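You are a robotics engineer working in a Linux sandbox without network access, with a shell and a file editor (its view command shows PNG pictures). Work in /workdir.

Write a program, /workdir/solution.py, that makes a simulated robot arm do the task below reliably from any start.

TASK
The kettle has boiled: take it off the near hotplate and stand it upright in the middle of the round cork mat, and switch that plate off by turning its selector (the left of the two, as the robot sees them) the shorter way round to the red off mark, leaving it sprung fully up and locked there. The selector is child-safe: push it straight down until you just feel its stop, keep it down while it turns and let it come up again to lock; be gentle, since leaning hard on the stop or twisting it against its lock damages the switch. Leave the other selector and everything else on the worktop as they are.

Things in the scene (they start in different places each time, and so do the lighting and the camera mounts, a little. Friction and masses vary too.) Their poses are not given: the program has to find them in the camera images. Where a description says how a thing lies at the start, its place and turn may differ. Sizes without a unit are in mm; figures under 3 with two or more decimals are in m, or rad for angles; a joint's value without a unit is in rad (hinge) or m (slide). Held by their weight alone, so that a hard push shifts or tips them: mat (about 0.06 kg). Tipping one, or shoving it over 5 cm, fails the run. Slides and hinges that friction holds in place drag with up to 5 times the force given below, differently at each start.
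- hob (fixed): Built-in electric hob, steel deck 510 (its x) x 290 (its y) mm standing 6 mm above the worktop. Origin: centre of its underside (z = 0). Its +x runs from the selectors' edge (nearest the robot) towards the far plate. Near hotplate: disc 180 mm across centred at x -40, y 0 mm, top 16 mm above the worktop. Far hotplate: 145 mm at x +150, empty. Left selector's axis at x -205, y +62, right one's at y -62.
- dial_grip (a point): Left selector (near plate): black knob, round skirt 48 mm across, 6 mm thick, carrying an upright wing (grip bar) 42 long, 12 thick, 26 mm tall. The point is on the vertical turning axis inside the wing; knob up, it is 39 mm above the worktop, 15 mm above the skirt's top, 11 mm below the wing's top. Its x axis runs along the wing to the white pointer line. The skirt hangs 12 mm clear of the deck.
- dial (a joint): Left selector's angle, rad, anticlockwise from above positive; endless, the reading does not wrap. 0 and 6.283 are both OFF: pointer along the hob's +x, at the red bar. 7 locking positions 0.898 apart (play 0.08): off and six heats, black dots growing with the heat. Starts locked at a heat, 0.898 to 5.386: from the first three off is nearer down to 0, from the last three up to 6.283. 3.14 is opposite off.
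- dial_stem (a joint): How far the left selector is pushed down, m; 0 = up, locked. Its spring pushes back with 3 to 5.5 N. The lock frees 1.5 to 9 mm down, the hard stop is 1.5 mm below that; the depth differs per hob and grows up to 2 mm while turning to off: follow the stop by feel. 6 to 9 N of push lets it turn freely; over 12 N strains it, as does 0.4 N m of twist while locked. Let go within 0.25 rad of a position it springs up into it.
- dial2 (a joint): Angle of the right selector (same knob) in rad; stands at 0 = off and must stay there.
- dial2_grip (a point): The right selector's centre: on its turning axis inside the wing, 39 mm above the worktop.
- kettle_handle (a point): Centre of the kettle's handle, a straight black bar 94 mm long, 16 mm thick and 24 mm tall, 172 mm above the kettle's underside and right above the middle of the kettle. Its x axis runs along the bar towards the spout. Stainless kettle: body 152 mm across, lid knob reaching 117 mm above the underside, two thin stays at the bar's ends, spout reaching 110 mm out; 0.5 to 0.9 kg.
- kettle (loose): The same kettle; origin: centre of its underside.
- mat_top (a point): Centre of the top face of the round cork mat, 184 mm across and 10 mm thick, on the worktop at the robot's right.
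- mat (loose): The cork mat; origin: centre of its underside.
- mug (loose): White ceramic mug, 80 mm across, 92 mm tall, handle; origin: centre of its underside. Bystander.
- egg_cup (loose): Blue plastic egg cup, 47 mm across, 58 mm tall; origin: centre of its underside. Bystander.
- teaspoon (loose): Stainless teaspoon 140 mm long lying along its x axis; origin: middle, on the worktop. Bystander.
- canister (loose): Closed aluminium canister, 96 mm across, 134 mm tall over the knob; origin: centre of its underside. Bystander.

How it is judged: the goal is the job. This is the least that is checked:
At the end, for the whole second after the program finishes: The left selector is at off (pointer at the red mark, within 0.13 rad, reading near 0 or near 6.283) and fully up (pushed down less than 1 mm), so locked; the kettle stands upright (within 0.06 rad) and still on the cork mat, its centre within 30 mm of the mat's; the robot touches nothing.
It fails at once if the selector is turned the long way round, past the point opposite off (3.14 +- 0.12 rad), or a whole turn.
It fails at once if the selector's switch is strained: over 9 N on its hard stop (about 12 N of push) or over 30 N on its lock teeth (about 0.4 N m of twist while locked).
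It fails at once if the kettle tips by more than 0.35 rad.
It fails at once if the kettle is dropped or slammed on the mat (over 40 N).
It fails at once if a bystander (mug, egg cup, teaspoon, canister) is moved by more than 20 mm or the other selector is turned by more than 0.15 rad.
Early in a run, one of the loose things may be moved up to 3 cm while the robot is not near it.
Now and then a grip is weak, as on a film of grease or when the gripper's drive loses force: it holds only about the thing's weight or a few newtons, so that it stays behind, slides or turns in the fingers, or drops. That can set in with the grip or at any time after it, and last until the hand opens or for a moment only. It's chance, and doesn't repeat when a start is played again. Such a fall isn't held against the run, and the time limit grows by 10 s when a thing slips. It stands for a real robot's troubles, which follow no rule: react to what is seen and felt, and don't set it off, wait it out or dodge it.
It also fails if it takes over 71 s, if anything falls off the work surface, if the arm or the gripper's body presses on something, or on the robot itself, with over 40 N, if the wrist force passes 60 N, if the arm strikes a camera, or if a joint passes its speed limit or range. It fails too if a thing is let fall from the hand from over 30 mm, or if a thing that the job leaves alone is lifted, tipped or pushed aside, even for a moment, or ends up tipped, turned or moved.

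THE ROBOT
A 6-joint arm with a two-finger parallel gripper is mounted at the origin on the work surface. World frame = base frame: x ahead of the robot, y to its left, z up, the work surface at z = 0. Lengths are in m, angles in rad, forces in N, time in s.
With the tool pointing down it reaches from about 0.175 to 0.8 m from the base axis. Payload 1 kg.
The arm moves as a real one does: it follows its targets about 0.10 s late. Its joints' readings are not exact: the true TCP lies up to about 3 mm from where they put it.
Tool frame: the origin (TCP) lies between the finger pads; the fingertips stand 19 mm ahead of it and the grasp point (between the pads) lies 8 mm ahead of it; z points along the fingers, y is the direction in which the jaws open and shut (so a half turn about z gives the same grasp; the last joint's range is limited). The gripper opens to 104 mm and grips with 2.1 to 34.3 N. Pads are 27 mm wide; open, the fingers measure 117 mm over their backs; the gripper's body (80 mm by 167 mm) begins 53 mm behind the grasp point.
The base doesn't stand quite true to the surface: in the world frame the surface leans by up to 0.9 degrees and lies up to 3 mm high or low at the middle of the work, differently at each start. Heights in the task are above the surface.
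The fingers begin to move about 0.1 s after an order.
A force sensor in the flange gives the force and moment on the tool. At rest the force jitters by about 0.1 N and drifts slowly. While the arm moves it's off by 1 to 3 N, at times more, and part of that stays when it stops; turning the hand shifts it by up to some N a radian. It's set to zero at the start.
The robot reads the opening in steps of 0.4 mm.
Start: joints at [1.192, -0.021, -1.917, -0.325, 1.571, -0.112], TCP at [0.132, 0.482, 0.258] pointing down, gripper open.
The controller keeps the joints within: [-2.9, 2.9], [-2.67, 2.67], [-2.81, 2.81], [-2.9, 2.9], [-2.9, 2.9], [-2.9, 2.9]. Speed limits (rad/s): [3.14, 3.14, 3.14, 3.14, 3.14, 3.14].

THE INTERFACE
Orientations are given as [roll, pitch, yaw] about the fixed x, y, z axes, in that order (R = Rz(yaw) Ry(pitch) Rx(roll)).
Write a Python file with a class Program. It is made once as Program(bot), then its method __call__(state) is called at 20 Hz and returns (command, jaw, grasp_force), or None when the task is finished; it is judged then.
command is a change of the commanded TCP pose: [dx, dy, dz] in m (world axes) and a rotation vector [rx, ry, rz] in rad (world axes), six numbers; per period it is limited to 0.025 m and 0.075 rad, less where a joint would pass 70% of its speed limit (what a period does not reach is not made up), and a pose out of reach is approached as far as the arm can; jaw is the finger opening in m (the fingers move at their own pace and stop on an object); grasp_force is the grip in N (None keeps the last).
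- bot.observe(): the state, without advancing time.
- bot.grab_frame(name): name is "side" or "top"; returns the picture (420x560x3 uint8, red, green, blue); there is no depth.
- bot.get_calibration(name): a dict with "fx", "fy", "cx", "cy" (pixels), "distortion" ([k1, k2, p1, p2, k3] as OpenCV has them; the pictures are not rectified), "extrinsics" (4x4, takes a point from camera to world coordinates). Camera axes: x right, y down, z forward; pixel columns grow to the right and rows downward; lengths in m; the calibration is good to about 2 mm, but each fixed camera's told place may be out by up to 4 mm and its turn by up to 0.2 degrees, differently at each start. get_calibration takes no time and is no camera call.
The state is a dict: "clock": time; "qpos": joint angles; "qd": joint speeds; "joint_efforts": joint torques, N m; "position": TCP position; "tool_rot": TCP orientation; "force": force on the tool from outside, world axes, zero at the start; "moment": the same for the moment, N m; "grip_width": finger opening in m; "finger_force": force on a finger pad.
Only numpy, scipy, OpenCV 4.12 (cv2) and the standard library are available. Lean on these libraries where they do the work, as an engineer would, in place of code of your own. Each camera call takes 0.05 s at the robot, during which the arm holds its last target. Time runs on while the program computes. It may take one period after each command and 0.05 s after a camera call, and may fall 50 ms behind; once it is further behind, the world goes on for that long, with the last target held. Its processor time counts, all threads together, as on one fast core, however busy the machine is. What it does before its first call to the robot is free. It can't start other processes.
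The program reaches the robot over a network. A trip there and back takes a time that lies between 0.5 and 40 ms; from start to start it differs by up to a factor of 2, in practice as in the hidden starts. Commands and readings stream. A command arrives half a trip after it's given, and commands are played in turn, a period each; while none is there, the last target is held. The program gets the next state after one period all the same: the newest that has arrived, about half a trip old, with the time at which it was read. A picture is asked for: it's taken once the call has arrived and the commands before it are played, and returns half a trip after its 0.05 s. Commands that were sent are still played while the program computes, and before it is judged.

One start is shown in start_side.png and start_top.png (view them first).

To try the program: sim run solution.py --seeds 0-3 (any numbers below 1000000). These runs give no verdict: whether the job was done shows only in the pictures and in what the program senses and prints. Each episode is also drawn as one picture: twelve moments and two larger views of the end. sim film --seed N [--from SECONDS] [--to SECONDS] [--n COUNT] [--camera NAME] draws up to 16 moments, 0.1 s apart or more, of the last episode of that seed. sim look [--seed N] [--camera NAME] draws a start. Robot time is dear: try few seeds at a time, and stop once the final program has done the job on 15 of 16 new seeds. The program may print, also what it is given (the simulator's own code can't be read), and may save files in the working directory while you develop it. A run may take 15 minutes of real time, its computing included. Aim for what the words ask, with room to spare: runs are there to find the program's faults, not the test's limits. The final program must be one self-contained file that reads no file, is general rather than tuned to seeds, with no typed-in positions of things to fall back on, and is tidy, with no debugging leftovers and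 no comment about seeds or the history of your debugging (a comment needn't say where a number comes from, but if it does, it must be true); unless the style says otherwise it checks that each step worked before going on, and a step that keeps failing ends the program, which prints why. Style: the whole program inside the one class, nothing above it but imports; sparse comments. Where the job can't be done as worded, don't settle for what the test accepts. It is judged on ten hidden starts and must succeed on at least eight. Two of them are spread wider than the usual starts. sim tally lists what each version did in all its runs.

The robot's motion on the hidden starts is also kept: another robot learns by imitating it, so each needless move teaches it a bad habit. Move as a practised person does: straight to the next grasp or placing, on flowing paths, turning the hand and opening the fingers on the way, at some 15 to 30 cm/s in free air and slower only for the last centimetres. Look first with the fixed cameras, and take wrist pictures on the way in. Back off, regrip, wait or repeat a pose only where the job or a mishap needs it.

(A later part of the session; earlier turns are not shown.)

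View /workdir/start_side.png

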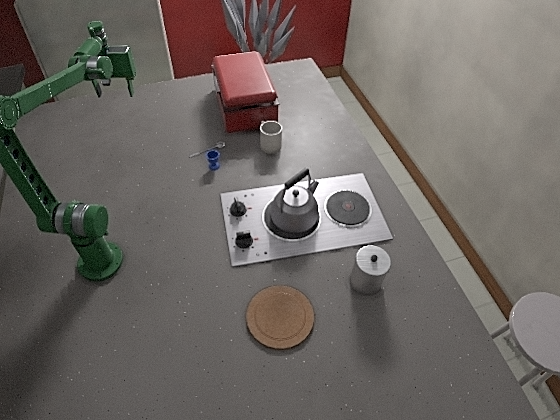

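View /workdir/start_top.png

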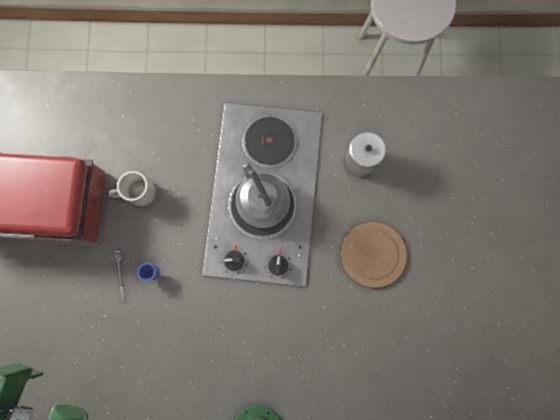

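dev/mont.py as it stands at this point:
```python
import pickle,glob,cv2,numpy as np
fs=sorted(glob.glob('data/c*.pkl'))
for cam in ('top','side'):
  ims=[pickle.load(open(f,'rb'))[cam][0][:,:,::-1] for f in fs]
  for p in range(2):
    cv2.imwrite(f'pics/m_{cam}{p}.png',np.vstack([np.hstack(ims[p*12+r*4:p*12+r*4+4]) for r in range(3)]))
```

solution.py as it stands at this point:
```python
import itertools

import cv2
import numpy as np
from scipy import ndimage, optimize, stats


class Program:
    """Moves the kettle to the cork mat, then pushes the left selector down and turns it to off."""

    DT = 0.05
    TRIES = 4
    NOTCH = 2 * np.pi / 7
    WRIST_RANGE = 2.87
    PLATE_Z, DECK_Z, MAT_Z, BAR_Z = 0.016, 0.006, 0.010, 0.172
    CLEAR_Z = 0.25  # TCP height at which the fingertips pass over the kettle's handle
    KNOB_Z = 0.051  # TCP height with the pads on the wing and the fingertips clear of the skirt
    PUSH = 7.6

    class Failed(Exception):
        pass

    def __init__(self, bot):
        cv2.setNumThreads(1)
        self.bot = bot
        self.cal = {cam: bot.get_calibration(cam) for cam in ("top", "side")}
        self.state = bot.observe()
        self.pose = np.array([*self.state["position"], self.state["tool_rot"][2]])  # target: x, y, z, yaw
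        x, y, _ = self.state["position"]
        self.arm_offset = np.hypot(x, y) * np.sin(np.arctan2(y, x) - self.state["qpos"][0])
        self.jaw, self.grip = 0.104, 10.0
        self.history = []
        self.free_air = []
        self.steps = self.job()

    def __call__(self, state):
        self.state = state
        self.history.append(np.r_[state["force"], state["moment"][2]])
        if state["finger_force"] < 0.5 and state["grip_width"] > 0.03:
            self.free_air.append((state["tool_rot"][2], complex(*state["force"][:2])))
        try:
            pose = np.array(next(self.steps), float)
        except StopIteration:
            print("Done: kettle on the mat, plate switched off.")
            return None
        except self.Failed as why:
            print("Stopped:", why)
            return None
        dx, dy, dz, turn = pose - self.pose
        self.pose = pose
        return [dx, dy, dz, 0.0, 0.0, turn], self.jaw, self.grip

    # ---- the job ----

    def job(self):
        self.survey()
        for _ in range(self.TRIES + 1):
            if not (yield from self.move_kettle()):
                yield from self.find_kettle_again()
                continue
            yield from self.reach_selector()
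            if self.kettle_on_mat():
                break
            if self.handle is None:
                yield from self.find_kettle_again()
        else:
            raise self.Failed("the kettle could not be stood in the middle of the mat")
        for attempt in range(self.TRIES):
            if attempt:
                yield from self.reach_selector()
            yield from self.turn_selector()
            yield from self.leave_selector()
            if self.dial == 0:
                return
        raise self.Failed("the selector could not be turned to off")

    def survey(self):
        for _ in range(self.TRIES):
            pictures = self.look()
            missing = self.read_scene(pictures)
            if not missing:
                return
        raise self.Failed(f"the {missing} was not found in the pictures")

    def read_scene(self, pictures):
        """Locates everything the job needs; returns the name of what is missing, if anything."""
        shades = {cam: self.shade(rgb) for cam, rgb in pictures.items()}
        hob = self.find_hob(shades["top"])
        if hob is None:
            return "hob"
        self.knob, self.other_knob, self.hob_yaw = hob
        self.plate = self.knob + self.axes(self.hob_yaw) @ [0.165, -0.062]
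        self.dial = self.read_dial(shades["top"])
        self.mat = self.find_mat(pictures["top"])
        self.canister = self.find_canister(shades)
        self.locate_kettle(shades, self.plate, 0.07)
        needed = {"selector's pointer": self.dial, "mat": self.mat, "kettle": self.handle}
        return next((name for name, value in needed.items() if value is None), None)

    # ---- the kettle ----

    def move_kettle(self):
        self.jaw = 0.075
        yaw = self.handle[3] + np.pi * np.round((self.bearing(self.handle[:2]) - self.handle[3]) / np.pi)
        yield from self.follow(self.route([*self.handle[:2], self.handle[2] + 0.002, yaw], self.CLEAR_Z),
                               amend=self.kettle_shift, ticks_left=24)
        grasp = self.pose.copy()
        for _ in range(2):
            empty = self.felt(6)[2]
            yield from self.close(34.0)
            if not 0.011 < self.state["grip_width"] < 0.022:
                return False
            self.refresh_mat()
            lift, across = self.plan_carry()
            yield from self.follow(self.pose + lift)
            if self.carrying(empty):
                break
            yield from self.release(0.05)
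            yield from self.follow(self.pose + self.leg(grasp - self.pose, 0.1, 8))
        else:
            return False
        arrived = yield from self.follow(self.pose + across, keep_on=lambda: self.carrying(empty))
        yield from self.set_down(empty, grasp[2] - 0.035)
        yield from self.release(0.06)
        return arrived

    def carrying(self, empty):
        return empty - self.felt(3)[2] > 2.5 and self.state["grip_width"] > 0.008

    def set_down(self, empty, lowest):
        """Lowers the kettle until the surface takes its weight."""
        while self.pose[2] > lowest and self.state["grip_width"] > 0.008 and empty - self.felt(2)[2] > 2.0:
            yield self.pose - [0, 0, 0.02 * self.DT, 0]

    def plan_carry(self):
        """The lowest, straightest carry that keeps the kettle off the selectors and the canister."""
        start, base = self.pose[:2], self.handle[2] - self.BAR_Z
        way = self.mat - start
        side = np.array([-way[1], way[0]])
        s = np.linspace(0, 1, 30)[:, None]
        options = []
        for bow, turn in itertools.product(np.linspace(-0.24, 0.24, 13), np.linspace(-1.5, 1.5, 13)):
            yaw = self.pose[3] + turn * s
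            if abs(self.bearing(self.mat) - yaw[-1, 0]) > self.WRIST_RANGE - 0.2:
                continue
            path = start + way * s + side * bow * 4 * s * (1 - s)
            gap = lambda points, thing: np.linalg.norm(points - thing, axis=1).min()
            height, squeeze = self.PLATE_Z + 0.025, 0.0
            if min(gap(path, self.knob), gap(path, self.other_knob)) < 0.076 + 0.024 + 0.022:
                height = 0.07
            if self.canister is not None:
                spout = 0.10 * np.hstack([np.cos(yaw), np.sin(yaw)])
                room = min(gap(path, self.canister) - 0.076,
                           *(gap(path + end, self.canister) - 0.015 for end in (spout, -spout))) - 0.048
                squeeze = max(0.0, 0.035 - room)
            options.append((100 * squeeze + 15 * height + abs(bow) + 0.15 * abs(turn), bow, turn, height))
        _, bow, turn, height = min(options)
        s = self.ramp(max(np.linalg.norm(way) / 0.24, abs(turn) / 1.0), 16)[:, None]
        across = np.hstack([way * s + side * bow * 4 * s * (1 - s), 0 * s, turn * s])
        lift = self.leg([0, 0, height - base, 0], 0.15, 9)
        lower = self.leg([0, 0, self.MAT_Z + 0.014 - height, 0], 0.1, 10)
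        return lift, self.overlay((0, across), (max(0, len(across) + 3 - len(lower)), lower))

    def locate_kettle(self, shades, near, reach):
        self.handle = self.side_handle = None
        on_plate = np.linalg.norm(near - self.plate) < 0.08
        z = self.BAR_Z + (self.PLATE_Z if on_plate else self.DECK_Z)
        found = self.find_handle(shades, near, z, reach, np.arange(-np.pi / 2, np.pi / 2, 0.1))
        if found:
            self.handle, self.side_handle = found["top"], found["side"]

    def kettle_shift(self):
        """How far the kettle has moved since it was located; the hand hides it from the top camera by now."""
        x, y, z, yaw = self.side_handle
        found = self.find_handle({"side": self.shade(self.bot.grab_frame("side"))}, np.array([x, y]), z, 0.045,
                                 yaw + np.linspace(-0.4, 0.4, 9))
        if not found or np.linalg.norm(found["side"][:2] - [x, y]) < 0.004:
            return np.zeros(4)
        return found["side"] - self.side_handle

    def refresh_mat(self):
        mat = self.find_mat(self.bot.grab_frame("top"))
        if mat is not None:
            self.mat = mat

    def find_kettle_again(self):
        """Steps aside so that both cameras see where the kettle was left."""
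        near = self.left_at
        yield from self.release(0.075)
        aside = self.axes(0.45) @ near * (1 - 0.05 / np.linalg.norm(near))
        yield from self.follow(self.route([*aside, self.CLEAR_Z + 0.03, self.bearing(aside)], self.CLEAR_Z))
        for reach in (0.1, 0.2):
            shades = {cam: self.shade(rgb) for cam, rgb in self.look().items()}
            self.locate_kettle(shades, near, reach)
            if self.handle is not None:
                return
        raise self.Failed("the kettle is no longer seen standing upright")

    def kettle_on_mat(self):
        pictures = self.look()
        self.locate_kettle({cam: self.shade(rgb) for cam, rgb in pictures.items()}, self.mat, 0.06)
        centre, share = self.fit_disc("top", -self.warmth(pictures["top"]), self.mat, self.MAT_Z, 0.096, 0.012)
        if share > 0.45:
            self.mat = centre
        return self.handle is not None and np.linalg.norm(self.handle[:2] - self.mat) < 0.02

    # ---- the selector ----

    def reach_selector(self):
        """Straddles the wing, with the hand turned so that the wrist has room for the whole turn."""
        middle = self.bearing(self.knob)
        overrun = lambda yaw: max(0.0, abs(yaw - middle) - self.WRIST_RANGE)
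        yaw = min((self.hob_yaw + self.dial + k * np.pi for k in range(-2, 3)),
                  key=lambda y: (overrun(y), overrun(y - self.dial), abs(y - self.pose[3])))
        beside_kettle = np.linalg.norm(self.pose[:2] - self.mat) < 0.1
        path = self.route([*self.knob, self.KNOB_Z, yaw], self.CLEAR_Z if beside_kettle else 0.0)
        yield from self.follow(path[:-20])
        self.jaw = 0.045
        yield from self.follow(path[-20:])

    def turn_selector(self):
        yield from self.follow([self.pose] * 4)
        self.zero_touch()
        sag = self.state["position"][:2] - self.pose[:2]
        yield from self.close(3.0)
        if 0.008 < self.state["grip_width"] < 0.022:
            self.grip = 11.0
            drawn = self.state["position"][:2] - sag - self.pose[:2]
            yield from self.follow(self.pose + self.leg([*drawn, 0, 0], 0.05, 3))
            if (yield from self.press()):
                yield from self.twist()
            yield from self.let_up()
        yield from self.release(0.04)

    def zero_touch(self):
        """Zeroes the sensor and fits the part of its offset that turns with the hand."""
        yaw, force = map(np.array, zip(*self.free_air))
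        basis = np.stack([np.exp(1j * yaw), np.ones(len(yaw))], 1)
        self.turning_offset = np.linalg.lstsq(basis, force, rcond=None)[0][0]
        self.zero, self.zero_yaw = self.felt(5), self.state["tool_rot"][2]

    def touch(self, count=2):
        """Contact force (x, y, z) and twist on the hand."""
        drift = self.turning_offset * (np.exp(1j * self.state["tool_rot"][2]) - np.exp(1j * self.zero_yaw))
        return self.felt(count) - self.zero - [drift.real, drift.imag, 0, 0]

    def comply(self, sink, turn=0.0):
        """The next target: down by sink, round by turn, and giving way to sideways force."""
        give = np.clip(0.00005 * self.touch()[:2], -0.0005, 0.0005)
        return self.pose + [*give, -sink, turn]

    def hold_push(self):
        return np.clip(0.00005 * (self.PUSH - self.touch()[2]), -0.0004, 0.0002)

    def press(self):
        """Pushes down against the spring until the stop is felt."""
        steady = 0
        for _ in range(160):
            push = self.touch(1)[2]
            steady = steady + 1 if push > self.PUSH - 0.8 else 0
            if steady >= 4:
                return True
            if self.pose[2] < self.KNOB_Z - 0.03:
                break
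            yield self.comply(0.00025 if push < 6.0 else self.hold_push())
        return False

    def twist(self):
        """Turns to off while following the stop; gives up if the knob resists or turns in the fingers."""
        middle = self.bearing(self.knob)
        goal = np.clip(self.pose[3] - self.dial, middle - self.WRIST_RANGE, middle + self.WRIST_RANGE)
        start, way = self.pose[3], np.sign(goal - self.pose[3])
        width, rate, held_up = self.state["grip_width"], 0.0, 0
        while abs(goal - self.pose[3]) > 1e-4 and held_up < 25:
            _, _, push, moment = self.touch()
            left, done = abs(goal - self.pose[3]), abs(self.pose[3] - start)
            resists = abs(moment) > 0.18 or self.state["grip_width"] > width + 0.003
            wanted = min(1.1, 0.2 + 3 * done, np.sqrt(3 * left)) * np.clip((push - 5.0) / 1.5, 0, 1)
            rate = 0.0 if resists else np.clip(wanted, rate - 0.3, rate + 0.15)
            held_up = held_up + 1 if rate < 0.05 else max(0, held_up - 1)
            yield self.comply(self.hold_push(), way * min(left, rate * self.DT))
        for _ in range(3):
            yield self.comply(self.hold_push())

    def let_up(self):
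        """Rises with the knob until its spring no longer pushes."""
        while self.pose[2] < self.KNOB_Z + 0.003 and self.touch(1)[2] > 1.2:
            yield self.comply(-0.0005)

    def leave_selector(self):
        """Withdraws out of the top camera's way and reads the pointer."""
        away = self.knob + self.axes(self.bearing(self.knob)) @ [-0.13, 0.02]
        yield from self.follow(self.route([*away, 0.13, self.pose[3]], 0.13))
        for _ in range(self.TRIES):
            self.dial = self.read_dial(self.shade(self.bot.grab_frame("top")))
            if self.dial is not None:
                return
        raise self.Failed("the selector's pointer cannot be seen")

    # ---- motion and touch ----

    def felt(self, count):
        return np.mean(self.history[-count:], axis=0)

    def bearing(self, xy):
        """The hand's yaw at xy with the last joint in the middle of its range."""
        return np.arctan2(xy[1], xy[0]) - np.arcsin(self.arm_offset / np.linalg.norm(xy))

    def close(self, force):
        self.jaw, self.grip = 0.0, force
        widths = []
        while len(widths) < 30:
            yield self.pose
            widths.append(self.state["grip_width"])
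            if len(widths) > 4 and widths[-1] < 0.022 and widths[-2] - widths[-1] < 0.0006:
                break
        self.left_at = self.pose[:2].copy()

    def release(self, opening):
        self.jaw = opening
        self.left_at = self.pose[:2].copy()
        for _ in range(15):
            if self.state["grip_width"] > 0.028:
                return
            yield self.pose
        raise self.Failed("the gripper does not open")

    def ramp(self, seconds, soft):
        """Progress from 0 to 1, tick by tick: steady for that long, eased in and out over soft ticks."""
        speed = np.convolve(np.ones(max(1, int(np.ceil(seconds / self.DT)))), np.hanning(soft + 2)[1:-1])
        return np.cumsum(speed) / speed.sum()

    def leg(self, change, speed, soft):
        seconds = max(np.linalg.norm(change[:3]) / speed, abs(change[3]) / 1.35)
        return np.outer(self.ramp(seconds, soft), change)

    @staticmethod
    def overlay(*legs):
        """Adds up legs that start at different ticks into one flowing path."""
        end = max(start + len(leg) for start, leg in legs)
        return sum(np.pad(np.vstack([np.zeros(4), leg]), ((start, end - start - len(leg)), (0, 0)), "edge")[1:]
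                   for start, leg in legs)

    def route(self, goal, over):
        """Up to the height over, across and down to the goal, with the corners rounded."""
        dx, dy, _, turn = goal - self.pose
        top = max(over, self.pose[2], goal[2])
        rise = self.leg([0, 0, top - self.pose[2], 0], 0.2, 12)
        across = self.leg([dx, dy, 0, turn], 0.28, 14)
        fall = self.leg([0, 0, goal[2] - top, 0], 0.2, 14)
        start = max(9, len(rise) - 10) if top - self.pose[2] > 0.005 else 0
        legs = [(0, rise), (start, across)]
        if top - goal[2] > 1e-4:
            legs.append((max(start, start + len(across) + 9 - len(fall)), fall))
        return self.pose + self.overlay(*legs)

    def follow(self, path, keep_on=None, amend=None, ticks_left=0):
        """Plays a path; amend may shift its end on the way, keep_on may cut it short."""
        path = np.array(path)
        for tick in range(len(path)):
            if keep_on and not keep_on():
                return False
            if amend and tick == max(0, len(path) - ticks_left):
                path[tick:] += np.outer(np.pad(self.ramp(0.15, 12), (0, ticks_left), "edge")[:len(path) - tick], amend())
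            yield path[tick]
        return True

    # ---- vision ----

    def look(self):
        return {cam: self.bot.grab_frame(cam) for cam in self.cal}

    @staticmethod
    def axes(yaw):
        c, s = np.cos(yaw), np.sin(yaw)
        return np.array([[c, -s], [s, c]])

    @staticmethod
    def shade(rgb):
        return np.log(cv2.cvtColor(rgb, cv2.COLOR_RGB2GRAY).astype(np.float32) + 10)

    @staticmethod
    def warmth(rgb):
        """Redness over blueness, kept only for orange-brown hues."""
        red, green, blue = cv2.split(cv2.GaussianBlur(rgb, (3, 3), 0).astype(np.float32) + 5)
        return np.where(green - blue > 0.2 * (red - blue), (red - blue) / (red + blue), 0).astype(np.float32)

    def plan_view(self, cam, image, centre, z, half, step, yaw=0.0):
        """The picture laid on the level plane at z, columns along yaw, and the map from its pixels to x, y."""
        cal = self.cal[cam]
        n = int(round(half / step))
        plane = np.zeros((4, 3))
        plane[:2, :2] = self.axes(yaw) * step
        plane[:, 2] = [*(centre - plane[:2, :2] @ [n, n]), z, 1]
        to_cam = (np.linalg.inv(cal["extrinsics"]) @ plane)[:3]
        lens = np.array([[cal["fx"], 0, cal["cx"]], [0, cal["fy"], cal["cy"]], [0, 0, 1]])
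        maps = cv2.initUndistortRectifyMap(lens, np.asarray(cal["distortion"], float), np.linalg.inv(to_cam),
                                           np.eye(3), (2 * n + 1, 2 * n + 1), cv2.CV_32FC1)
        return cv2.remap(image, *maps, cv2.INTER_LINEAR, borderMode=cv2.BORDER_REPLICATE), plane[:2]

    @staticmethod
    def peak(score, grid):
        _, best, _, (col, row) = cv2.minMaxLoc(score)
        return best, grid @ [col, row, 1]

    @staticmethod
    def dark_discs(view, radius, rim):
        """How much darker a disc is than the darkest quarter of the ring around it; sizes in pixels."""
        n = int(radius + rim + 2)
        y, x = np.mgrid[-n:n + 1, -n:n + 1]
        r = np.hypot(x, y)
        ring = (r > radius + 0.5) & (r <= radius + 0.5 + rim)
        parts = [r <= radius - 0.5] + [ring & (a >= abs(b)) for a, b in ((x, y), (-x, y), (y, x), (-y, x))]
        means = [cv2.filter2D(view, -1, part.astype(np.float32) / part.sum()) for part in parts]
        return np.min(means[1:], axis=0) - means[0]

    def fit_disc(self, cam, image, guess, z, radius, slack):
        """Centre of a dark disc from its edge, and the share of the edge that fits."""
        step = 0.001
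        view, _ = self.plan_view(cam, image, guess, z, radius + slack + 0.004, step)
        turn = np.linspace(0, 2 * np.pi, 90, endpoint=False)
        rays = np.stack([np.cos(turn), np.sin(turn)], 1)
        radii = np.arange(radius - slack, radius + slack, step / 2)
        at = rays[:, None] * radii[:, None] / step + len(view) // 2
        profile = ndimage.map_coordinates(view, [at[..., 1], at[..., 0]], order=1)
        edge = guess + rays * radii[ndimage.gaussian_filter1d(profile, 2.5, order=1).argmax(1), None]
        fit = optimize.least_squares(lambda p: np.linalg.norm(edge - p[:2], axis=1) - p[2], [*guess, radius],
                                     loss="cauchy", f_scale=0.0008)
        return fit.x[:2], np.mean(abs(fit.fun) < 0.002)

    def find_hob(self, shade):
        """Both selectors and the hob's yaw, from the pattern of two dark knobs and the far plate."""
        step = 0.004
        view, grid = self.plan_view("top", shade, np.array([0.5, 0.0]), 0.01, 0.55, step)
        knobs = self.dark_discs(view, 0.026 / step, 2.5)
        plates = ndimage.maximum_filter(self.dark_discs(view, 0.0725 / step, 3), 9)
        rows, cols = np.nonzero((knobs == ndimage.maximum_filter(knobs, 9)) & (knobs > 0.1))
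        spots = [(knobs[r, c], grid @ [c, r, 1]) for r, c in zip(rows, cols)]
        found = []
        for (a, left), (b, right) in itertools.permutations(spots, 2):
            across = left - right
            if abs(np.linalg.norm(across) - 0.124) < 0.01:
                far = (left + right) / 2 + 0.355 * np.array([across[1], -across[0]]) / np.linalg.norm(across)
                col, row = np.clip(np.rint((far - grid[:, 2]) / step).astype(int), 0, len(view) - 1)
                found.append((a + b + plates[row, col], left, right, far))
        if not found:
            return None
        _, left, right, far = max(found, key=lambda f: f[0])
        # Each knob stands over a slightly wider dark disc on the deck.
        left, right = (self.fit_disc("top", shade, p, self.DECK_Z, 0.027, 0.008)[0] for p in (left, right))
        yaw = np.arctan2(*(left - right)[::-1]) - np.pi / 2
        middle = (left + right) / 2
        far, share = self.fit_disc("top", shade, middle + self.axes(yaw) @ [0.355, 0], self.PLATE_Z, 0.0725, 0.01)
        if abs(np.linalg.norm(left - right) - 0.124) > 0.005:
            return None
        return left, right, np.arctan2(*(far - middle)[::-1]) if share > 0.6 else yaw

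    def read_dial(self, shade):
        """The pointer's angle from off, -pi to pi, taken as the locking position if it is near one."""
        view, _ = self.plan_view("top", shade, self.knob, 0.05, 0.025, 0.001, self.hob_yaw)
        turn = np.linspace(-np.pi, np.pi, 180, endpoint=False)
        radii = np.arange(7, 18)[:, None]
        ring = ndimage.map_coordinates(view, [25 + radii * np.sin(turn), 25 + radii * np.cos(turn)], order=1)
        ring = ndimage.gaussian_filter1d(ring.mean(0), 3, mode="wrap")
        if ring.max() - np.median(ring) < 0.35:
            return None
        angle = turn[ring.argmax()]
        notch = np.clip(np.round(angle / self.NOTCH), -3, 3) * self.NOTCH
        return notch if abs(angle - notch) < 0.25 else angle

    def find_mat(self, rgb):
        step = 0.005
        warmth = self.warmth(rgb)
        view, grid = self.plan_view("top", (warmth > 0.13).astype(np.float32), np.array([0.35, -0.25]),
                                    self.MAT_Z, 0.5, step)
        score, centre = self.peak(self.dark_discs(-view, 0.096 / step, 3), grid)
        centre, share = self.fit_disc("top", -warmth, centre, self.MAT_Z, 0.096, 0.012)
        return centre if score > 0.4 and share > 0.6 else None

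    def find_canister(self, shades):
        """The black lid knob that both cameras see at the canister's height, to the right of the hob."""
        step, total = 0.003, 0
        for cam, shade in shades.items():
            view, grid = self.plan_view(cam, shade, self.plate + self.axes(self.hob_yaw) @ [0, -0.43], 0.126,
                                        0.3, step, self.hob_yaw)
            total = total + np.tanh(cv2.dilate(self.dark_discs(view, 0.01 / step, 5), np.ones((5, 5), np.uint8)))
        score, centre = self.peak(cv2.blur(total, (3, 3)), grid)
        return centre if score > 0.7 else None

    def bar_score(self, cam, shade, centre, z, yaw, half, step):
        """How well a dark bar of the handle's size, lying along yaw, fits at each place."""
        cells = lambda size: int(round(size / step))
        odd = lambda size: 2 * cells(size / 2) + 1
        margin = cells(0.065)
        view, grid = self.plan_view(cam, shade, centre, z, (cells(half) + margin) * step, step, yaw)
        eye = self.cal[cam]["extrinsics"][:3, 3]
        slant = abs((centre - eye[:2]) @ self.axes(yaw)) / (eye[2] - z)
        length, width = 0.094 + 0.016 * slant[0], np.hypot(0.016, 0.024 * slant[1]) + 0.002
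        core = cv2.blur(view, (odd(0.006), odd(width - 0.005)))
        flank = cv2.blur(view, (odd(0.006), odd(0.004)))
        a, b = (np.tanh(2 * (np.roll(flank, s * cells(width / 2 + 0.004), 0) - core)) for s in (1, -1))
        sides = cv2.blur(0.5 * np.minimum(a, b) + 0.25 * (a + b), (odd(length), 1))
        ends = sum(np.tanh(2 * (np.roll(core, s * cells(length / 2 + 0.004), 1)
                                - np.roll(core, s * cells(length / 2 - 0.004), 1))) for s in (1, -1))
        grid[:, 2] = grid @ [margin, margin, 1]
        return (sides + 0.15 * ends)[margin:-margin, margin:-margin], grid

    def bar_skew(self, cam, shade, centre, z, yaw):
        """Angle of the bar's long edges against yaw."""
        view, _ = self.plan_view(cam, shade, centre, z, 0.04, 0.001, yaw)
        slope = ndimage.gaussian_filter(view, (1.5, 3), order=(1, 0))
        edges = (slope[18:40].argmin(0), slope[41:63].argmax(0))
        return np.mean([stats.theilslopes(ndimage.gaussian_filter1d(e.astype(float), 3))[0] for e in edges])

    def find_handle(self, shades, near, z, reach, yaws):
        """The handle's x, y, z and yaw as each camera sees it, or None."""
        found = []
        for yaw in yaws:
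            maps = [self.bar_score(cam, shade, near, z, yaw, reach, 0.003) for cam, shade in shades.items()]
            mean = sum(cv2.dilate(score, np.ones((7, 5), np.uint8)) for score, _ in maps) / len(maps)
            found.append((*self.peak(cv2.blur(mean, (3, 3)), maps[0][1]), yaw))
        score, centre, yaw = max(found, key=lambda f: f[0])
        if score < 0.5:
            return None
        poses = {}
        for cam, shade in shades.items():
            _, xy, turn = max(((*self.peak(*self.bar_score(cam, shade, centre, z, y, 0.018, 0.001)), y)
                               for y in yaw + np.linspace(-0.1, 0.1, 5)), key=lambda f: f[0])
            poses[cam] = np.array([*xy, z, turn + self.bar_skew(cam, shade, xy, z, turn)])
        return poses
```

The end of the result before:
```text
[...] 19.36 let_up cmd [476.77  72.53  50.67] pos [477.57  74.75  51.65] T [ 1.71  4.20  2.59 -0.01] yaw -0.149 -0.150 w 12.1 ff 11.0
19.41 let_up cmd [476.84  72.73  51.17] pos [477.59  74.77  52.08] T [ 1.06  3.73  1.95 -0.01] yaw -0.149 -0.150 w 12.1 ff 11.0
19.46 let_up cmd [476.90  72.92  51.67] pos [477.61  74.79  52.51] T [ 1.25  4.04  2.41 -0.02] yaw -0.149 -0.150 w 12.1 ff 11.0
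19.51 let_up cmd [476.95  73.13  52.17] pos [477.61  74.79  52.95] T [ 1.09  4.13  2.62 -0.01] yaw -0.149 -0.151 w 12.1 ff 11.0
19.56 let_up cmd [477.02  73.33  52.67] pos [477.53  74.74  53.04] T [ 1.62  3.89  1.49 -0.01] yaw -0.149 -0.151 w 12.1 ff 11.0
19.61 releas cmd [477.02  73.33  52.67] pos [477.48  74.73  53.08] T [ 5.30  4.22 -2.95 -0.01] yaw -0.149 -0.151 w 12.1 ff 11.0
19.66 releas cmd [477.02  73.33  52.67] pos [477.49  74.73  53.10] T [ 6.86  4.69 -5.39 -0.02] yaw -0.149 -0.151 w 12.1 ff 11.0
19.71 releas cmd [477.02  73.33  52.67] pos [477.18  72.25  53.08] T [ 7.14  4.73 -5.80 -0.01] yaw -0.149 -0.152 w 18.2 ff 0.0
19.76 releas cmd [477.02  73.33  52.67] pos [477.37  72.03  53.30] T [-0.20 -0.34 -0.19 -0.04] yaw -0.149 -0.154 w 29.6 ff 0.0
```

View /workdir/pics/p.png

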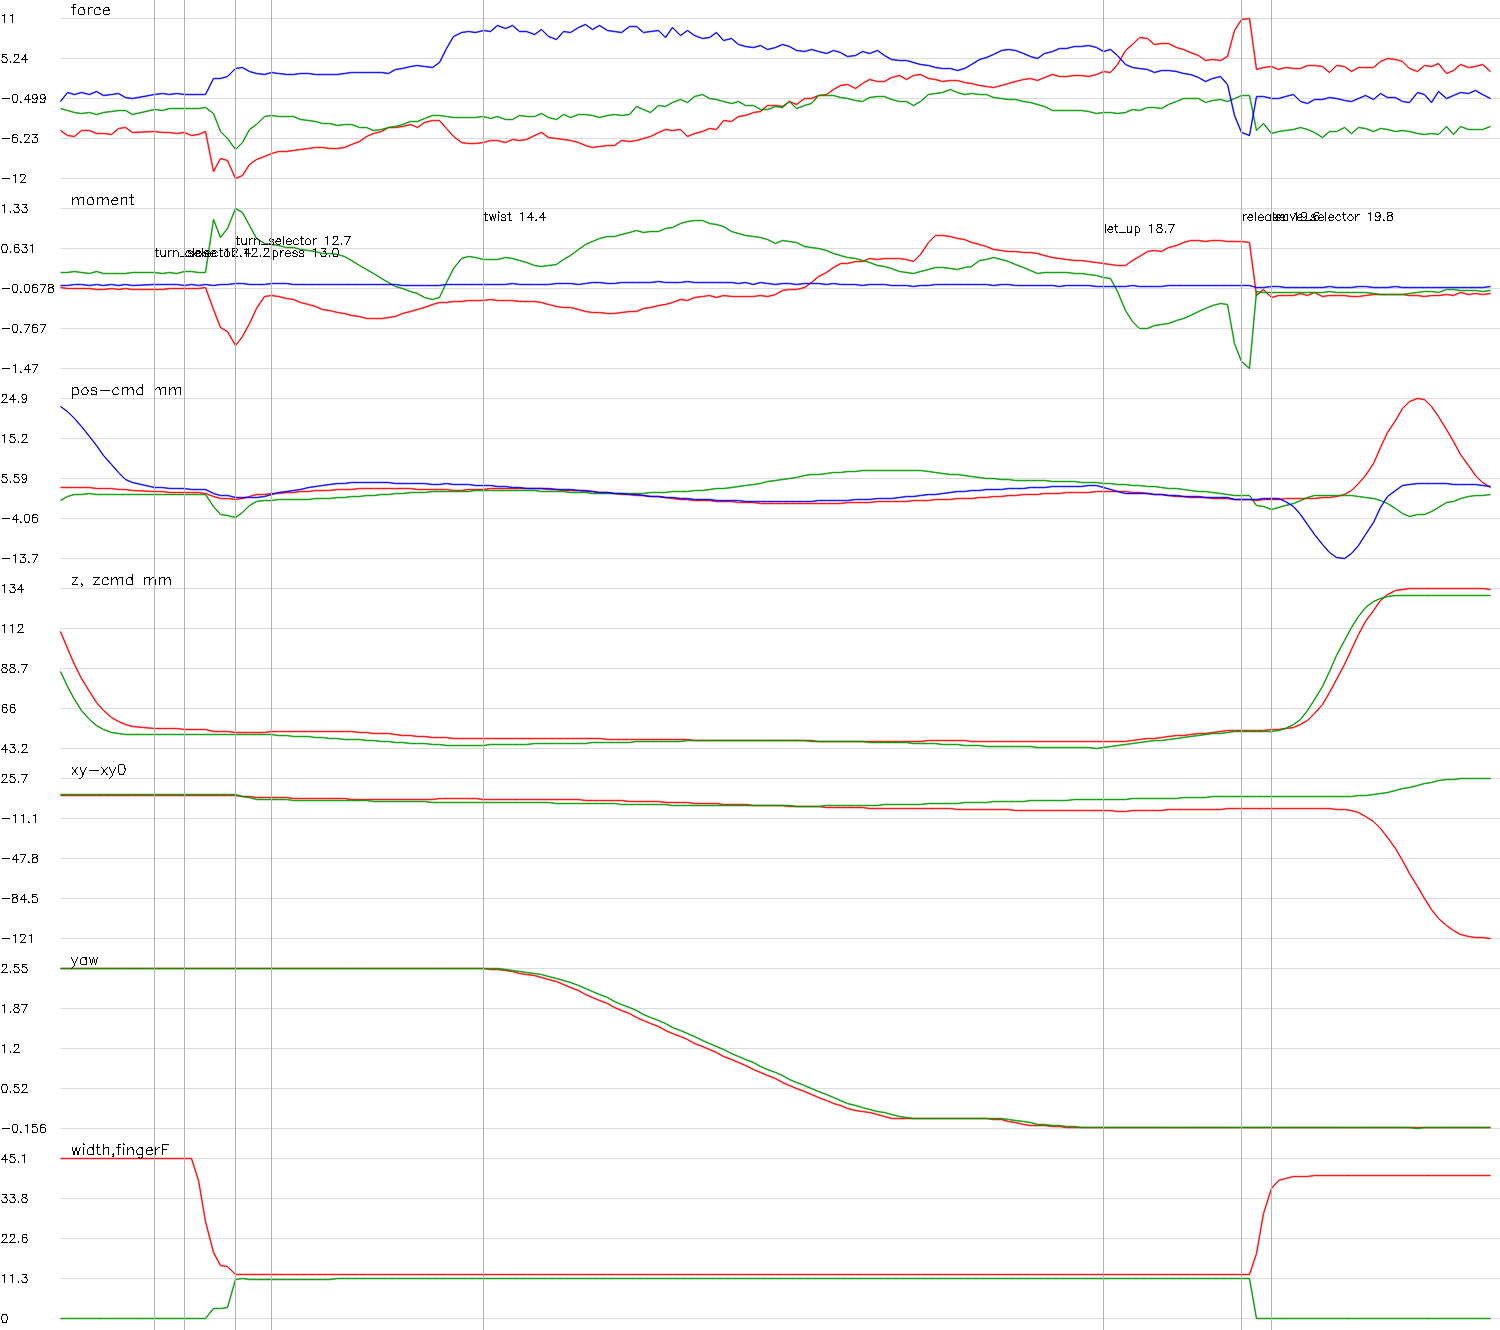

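```bash
cd /workdir; python3 - <<'E'
s=open('solution.py').read()
a=s.index("    def turn_selector(self):"); b=s.index("    def leave_selector(self):")
s=s[:a]+'''    def turn_selector(self):
        yield from self.follow([self.pose] * 3)
        self.zero_touch()
        before = self.state["position"][:2]
        yield from self.close(3.0)
        if 0.008 < self.state["grip_width"] < 0.022:
            self.grip = 11.0
            yield from self.follow(self.pose + self.leg([*(self.state["position"][:2] - before), 0, 0], 0.05, 3))
            top = self.state["position"][2]
            if (yield from self.press()):
                yield from self.twist()
            yield from self.let_up(top)
        yield from self.release(0.04)

    def zero_touch(self):
        """Zeroes the sensor and fits the part of its offset that turns with the hand."""
        yaw, force = map(np.array, zip(*self.free_air))
        self.turning_offset = self.turning_part(yaw, force, 0.1)
        self.zero, self.zero_yaw = self.felt(5), self.state["tool_rot"][2]

    @staticmethod
    def turning_part(yaw, xy, damping):
        """Fits xy = constant + part * exp(i yaw), with points of the plane as complex numbers."""
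        turn = np.exp(1j * yaw) - np.exp(1j * yaw).mean()
        return np.vdot(turn, xy) / (np.vdot(turn, turn).real + damping)

    def touch(self, count=2):
        """Contact force (x, y, z) and twist on the hand."""
        drift = self.turning_offset * (np.exp(1j * self.state["tool_rot"][2]) - np.exp(1j * self.zero_yaw))
        return self.felt(count) - self.zero - [drift.real, drift.imag, 0, 0]

    def comply(self, sink):
        """The next target: down by sink, and giving way to sideways force."""
        give = np.clip(0.00005 * self.touch()[:2], -0.0005, 0.0005)
        return self.pose + [*give, -sink, 0]

    def hold_push(self):
        return np.clip(0.00007 * (self.PUSH - self.touch(1)[2]), -0.0005, 0.00025)

    def press(self):
        """Pushes down until the force stands clearly above the spring's: that is the stop."""
        for _ in range(160):
            if self.touch(3)[2] > self.PUSH - 0.7:
                return True
            if self.pose[2] < self.KNOB_Z - 0.035:
                break
            yield self.comply(self.hold_push())
        return False

    def twist(self):
        """Turns to off while following the stop; gives up if the knob resists or turns in the fingers."""
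        middle = self.bearing(self.knob)
        goal = np.clip(self.pose[3] - self.dial, middle - self.WRIST_RANGE, middle + self.WRIST_RANGE)
        start, way = self.pose[3], np.sign(goal - self.pose[3])
        width, rate, held_up, track = self.state["grip_width"], 0.0, 0, []
        while abs(goal - self.pose[3]) > 1e-4 and held_up < 25:
            _, _, push, moment = self.touch()
            left, done = abs(goal - self.pose[3]), abs(self.pose[3] - start)
            resists = abs(moment) > 0.18 or self.state["grip_width"] > width + 0.003
            wanted = min(1.1, 0.2 + 3 * done, np.sqrt(3 * left)) * np.interp(push, [4, 6, 9.5, 11], [0, 1, 1, 0])
            rate = 0.0 if resists else np.clip(wanted, rate - 0.3, rate + 0.15)
            held_up = held_up + 1 if rate < 0.05 else max(0, held_up - 1)
            turn = way * min(left, rate * self.DT)
            # A grip off the knob's axis is drawn round a small circle; move along it.
            track.append((self.state["tool_rot"][2], complex(*self.state["position"][:2])))
            radius = self.turning_part(*map(np.array, zip(*track)), 0.03)
            orbit = 1j * turn * radius * np.exp(1j * self.pose[3])
            deeper = 0.001 * abs(turn / (goal - start))
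            yield self.comply(self.hold_push() + deeper) + [orbit.real, orbit.imag, 0, turn]
        for _ in range(3):
            yield self.comply(self.hold_push())

    def let_up(self, top):
        """Rises with the knob, holding it lightly so that it can seat itself in the lock."""
        self.grip = 4.0
        while self.state["position"][2] < top - 0.0012 and self.pose[2] < top + 0.005 and self.touch(1)[2] > 0.5:
            yield self.comply(-0.0006)

'''+s[b:]
s=s.replace("PUSH = 7.6","PUSH = 7.4")
s=s.replace("""[x, y]) < 0.004:""","""[x, y]) < 0.007:""")
s=s.replace("""            yield self.pose
            widths.append(self.state["grip_width"])
""","""            yield self.pose
            widths.append(self.state["grip_width"])
""")
s=s.replace("""        grasp = self.pose.copy()
""","""        self.jaw = 0.0
        yield from self.follow([self.pose] * 2)
        self.pose[:3] = self.state["position"]  # the controller's own target need not be the first reading
        grasp = self.pose.copy()
""")
s=s.replace("if len(widths) > 4 and widths[-1]","if len(widths) > 1 and widths[-1]")
open('solution.py','w').write(s)
E
cat > dev/tp.py <<'E'
import pickle,glob,cv2,numpy as np,time,sys
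sys.path.insert(0,'.')
from solution import Program
np.set_printoptions(precision=3,suppress=True,linewidth=200)
for f in sorted(glob.glob('data/c*.pkl')):
    d=pickle.load(open(f,'rb'))
    class B:
        def get_calibration(s,c): return d[c+'_cal']
        def observe(s): return d['state']
        def grab_frame(s,c): return d[c][1]
    p=Program(B()); t=time.time(); p.survey(); t1=time.time()
    p.pose=p.handle.copy(); l,a=p.plan_carry(); t2=time.time()
    w=a[-1,:2]; bow=np.abs(a[:,0]*w[1]-a[:,1]*w[0]).max()/np.linalg.norm(w)
    print(f[-7:-4],p.handle,p.mat,p.canister,round(p.dial/p.NOTCH,2),'q6mid %.2f lift %.3f bow %.3f turn %.2f'%(p.bearing(p.knob)-p.hob_yaw,l[-1,2],bow,a[-1,3]),p.kettle_shift(),'%.2f %.2f'%(t1-t,t2-t1))
E
python3 dev/tp.py; python3 -c "
import pickle,numpy as np
L=pickle.load(open('logs/l1.pkl','rb'))
for l in L[::60]:
  x,y,_=l['position'];print(np.hypot(x,y)*np.sin(np.arctan2(y,x)-l['qpos'][0]), l['qpos'][0]-l['qpos'][5]-l['tool_rot'][2],l['tool_rot'][:2])"
```

```text
000 [ 0.653 -0.006  0.188  0.188] [ 0.443 -0.325] [ 0.753 -0.331] 3.0 q6mid 0.19 lift 0.025 bow 0.000 turn 0.00 [0. 0. 0. 0.] 0.16 0.01
001 [ 0.643 -0.017  0.188  0.437] [ 0.398 -0.372] [ 0.696 -0.316] 1.0 q6mid -0.14 lift 0.025 bow 0.052 turn 0.00 [0. 0. 0. 0.] 0.14 0.01
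002 [ 0.632 -0.013  0.188  0.301] [ 0.502 -0.395] [ 0.686 -0.371] 2.0 q6mid -0.05 lift 0.025 bow 0.000 turn 0.25 [0. 0. 0. 0.] 0.22 0.01
003 [ 0.624 -0.001  0.188 -0.439] [ 0.455 -0.325] [ 0.713 -0.347] 1.0 q6mid -0.14 lift 0.025 bow 0.029 turn 0.00 [0. 0. 0. 0.] 0.22 0.01
004 [ 0.657  0.006  0.188 -0.248] [ 0.388 -0.472] [ 0.721 -0.27 ] 1.0 q6mid -0.01 lift 0.025 bow 0.022 turn 1.25 [0. 0. 0. 0.] 0.16 0.01
005 [0.662 0.043 0.188 0.336] [ 0.52 -0.36] [ 0.742 -0.28 ] 2.0 q6mid 0.07 lift 0.025 bow 0.000 turn 0.00 [0. 0. 0. 0.] 0.18 0.01
006 [ 0.657  0.08   0.188 -0.143] [ 0.479 -0.281] [ 0.738 -0.303] -1.0 q6mid 0.33 lift 0.025 bow 0.000 turn 0.00 [0. 0. 0. 0.] 0.16 0.01
007 [ 0.663 -0.009  0.188  0.659] [ 0.362 -0.402] [ 0.764 -0.329] -3.0 q6mid -0.13 lift 0.025 bow 0.059 turn 0.00 [0. 0. 0. 0.] 0.16 0.01
008 [ 0.631  0.061  0.188 -0.09 ] [ 0.548 -0.464] [ 0.711 -0.34 ] 2.0 q6mid 0.04 lift 0.025 bow 0.043 turn 1.00 [0. 0. 0. 0.] 0.17 0.01
009 [0.634 0.062 0.188 0.365] [ 0.416 -0.428] [ 0.688 -0.307] 2.0 q6mid 0.24 lift 0.025 bow 0.000 turn 0.00 [0. 0. 0. 0.] 0.15 0.01
010 [ 0.663 -0.035  0.188  0.37 ] [ 0.423 -0.426] [ 0.718 -0.283] 2.0 q6mid 0.11 lift 0.025 bow 0.000 turn 0.00 [0. 0. 0. 0.] 0.18 0.01
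011 [ 0.643  0.046  0.188 -0.288] [ 0.484 -0.452] [ 0.742 -0.341] -3.0 q6mid 0.06 lift 0.025 bow 0.000 turn 0.00 [0. 0. 0. 0.] 0.17 0.01
012 [ 0.601 -0.042  0.188 -0.321] [ 0.452 -0.45 ] [ 0.701 -0.308] 3.0 q6mid -0.21 lift 0.025 bow 0.000 turn 1.00 [0. 0. 0. 0.] 0.19 0.01
013 [0.652 0.05  0.188 0.057] [ 0.509 -0.27 ] [ 0.855 -0.215] 1.0 q6mid 0.00 lift 0.025 bow 0.028 turn 0.00 [0. 0. 0. 0.] 0.20 0.01
014 [ 0.651 -0.005  0.188  0.396] [ 0.542 -0.307] [ 0.765 -0.255] -2.0 q6mid -0.15 lift 0.025 bow 0.000 turn 0.00 [0. 0. 0. 0.] 0.19 0.01
015 [0.616 0.013 0.188 0.462] [ 0.588 -0.362] [ 0.742 -0.276] 1.0 q6mid 0.19 lift 0.025 bow 0.030 turn 0.75 [0. 0. 0. 0.] 0.20 0.01
016 [ 0.609  0.009  0.188 -0.252] [ 0.405 -0.348] [ 0.727 -0.319] -3.0 q6mid 0.20 lift 0.025 bow 0.000 turn 0.00 [0. 0. 0. 0.] 0.17 0.01
017 [0.662 0.003 0.188 0.39 ] [ 0.394 -0.352] [ 0.679 -0.309] 2.0 q6mid 0.12 lift 0.025 bow 0.018 turn 0.00 [0. 0. 0. 0.] 0.18 0.01
018 [ 0.61  -0.036  0.188 -0.271] [ 0.374 -0.432] [ 0.699 -0.347] -1.0 q6mid 0.06 lift 0.025 bow 0.018 turn 0.00 [0. 0. 0. 0.] 0.18 0.01
019 [0.643 0.02  0.188 0.519] [ 0.384 -0.293] [ 0.759 -0.267] -2.0 q6mid 0.20 lift 0.025 bow 0.032 turn 0.00 [0. 0. 0. 0.] 0.18 0.01
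020 [ 0.614  0.033  0.188 -0.578] [ 0.49  -0.416] [ 0.715 -0.367] 3.0 q6mid 0.26 lift 0.025 bow 0.000 turn 0.00 [0. 0. 0. 0.] 0.18 0.01
021 [ 0.628  0.033  0.188 -0.461] [ 0.51  -0.315] [ 0.693 -0.342] 2.0 q6mid 0.22 lift 0.025 bow 0.000 turn -0.75 [0. 0. 0. 0.] 0.18 0.01
022 [ 0.623 -0.02   0.188  0.516] [ 0.461 -0.482] [ 0.729 -0.29 ] 3.0 q6mid -0.11 lift 0.025 bow 0.000 turn 0.00 [0. 0. 0. 0.] 0.18 0.01
023 [ 0.65   0.035  0.188 -0.52 ] [ 0.479 -0.332] [ 0.769 -0.299] -1.0 q6mid 0.23 lift 0.025 bow 0.000 turn 0.00 [0. 0. 0. 0.] 0.18 0.01
0.05606794936469262 -3.850440771779873e-06 [-3.13904038  0.00843164]
0.05522876746924389 1.2255118586601554e-06 [3.13871665e+00 4.97488252e-04]
0.05560971428680396 2.449608721422081e-07 [ 3.14049642e+00 -9.19310698e-05]
0.055780461934732545 -1.014460724535482e-06 [-3.13983265e+00  1.22093371e-03]
0.05580169187485949 3.453246932849652e-08 [3.14112058e+00 3.48077167e-04]
0.05573805263712626 1.599421037834503e-07 [-3.13999337e+00 -3.74719231e-04]
0.05761865287553074 -7.619122640203924e-06 [-3.13157865e+00  1.05995759e-05]
```

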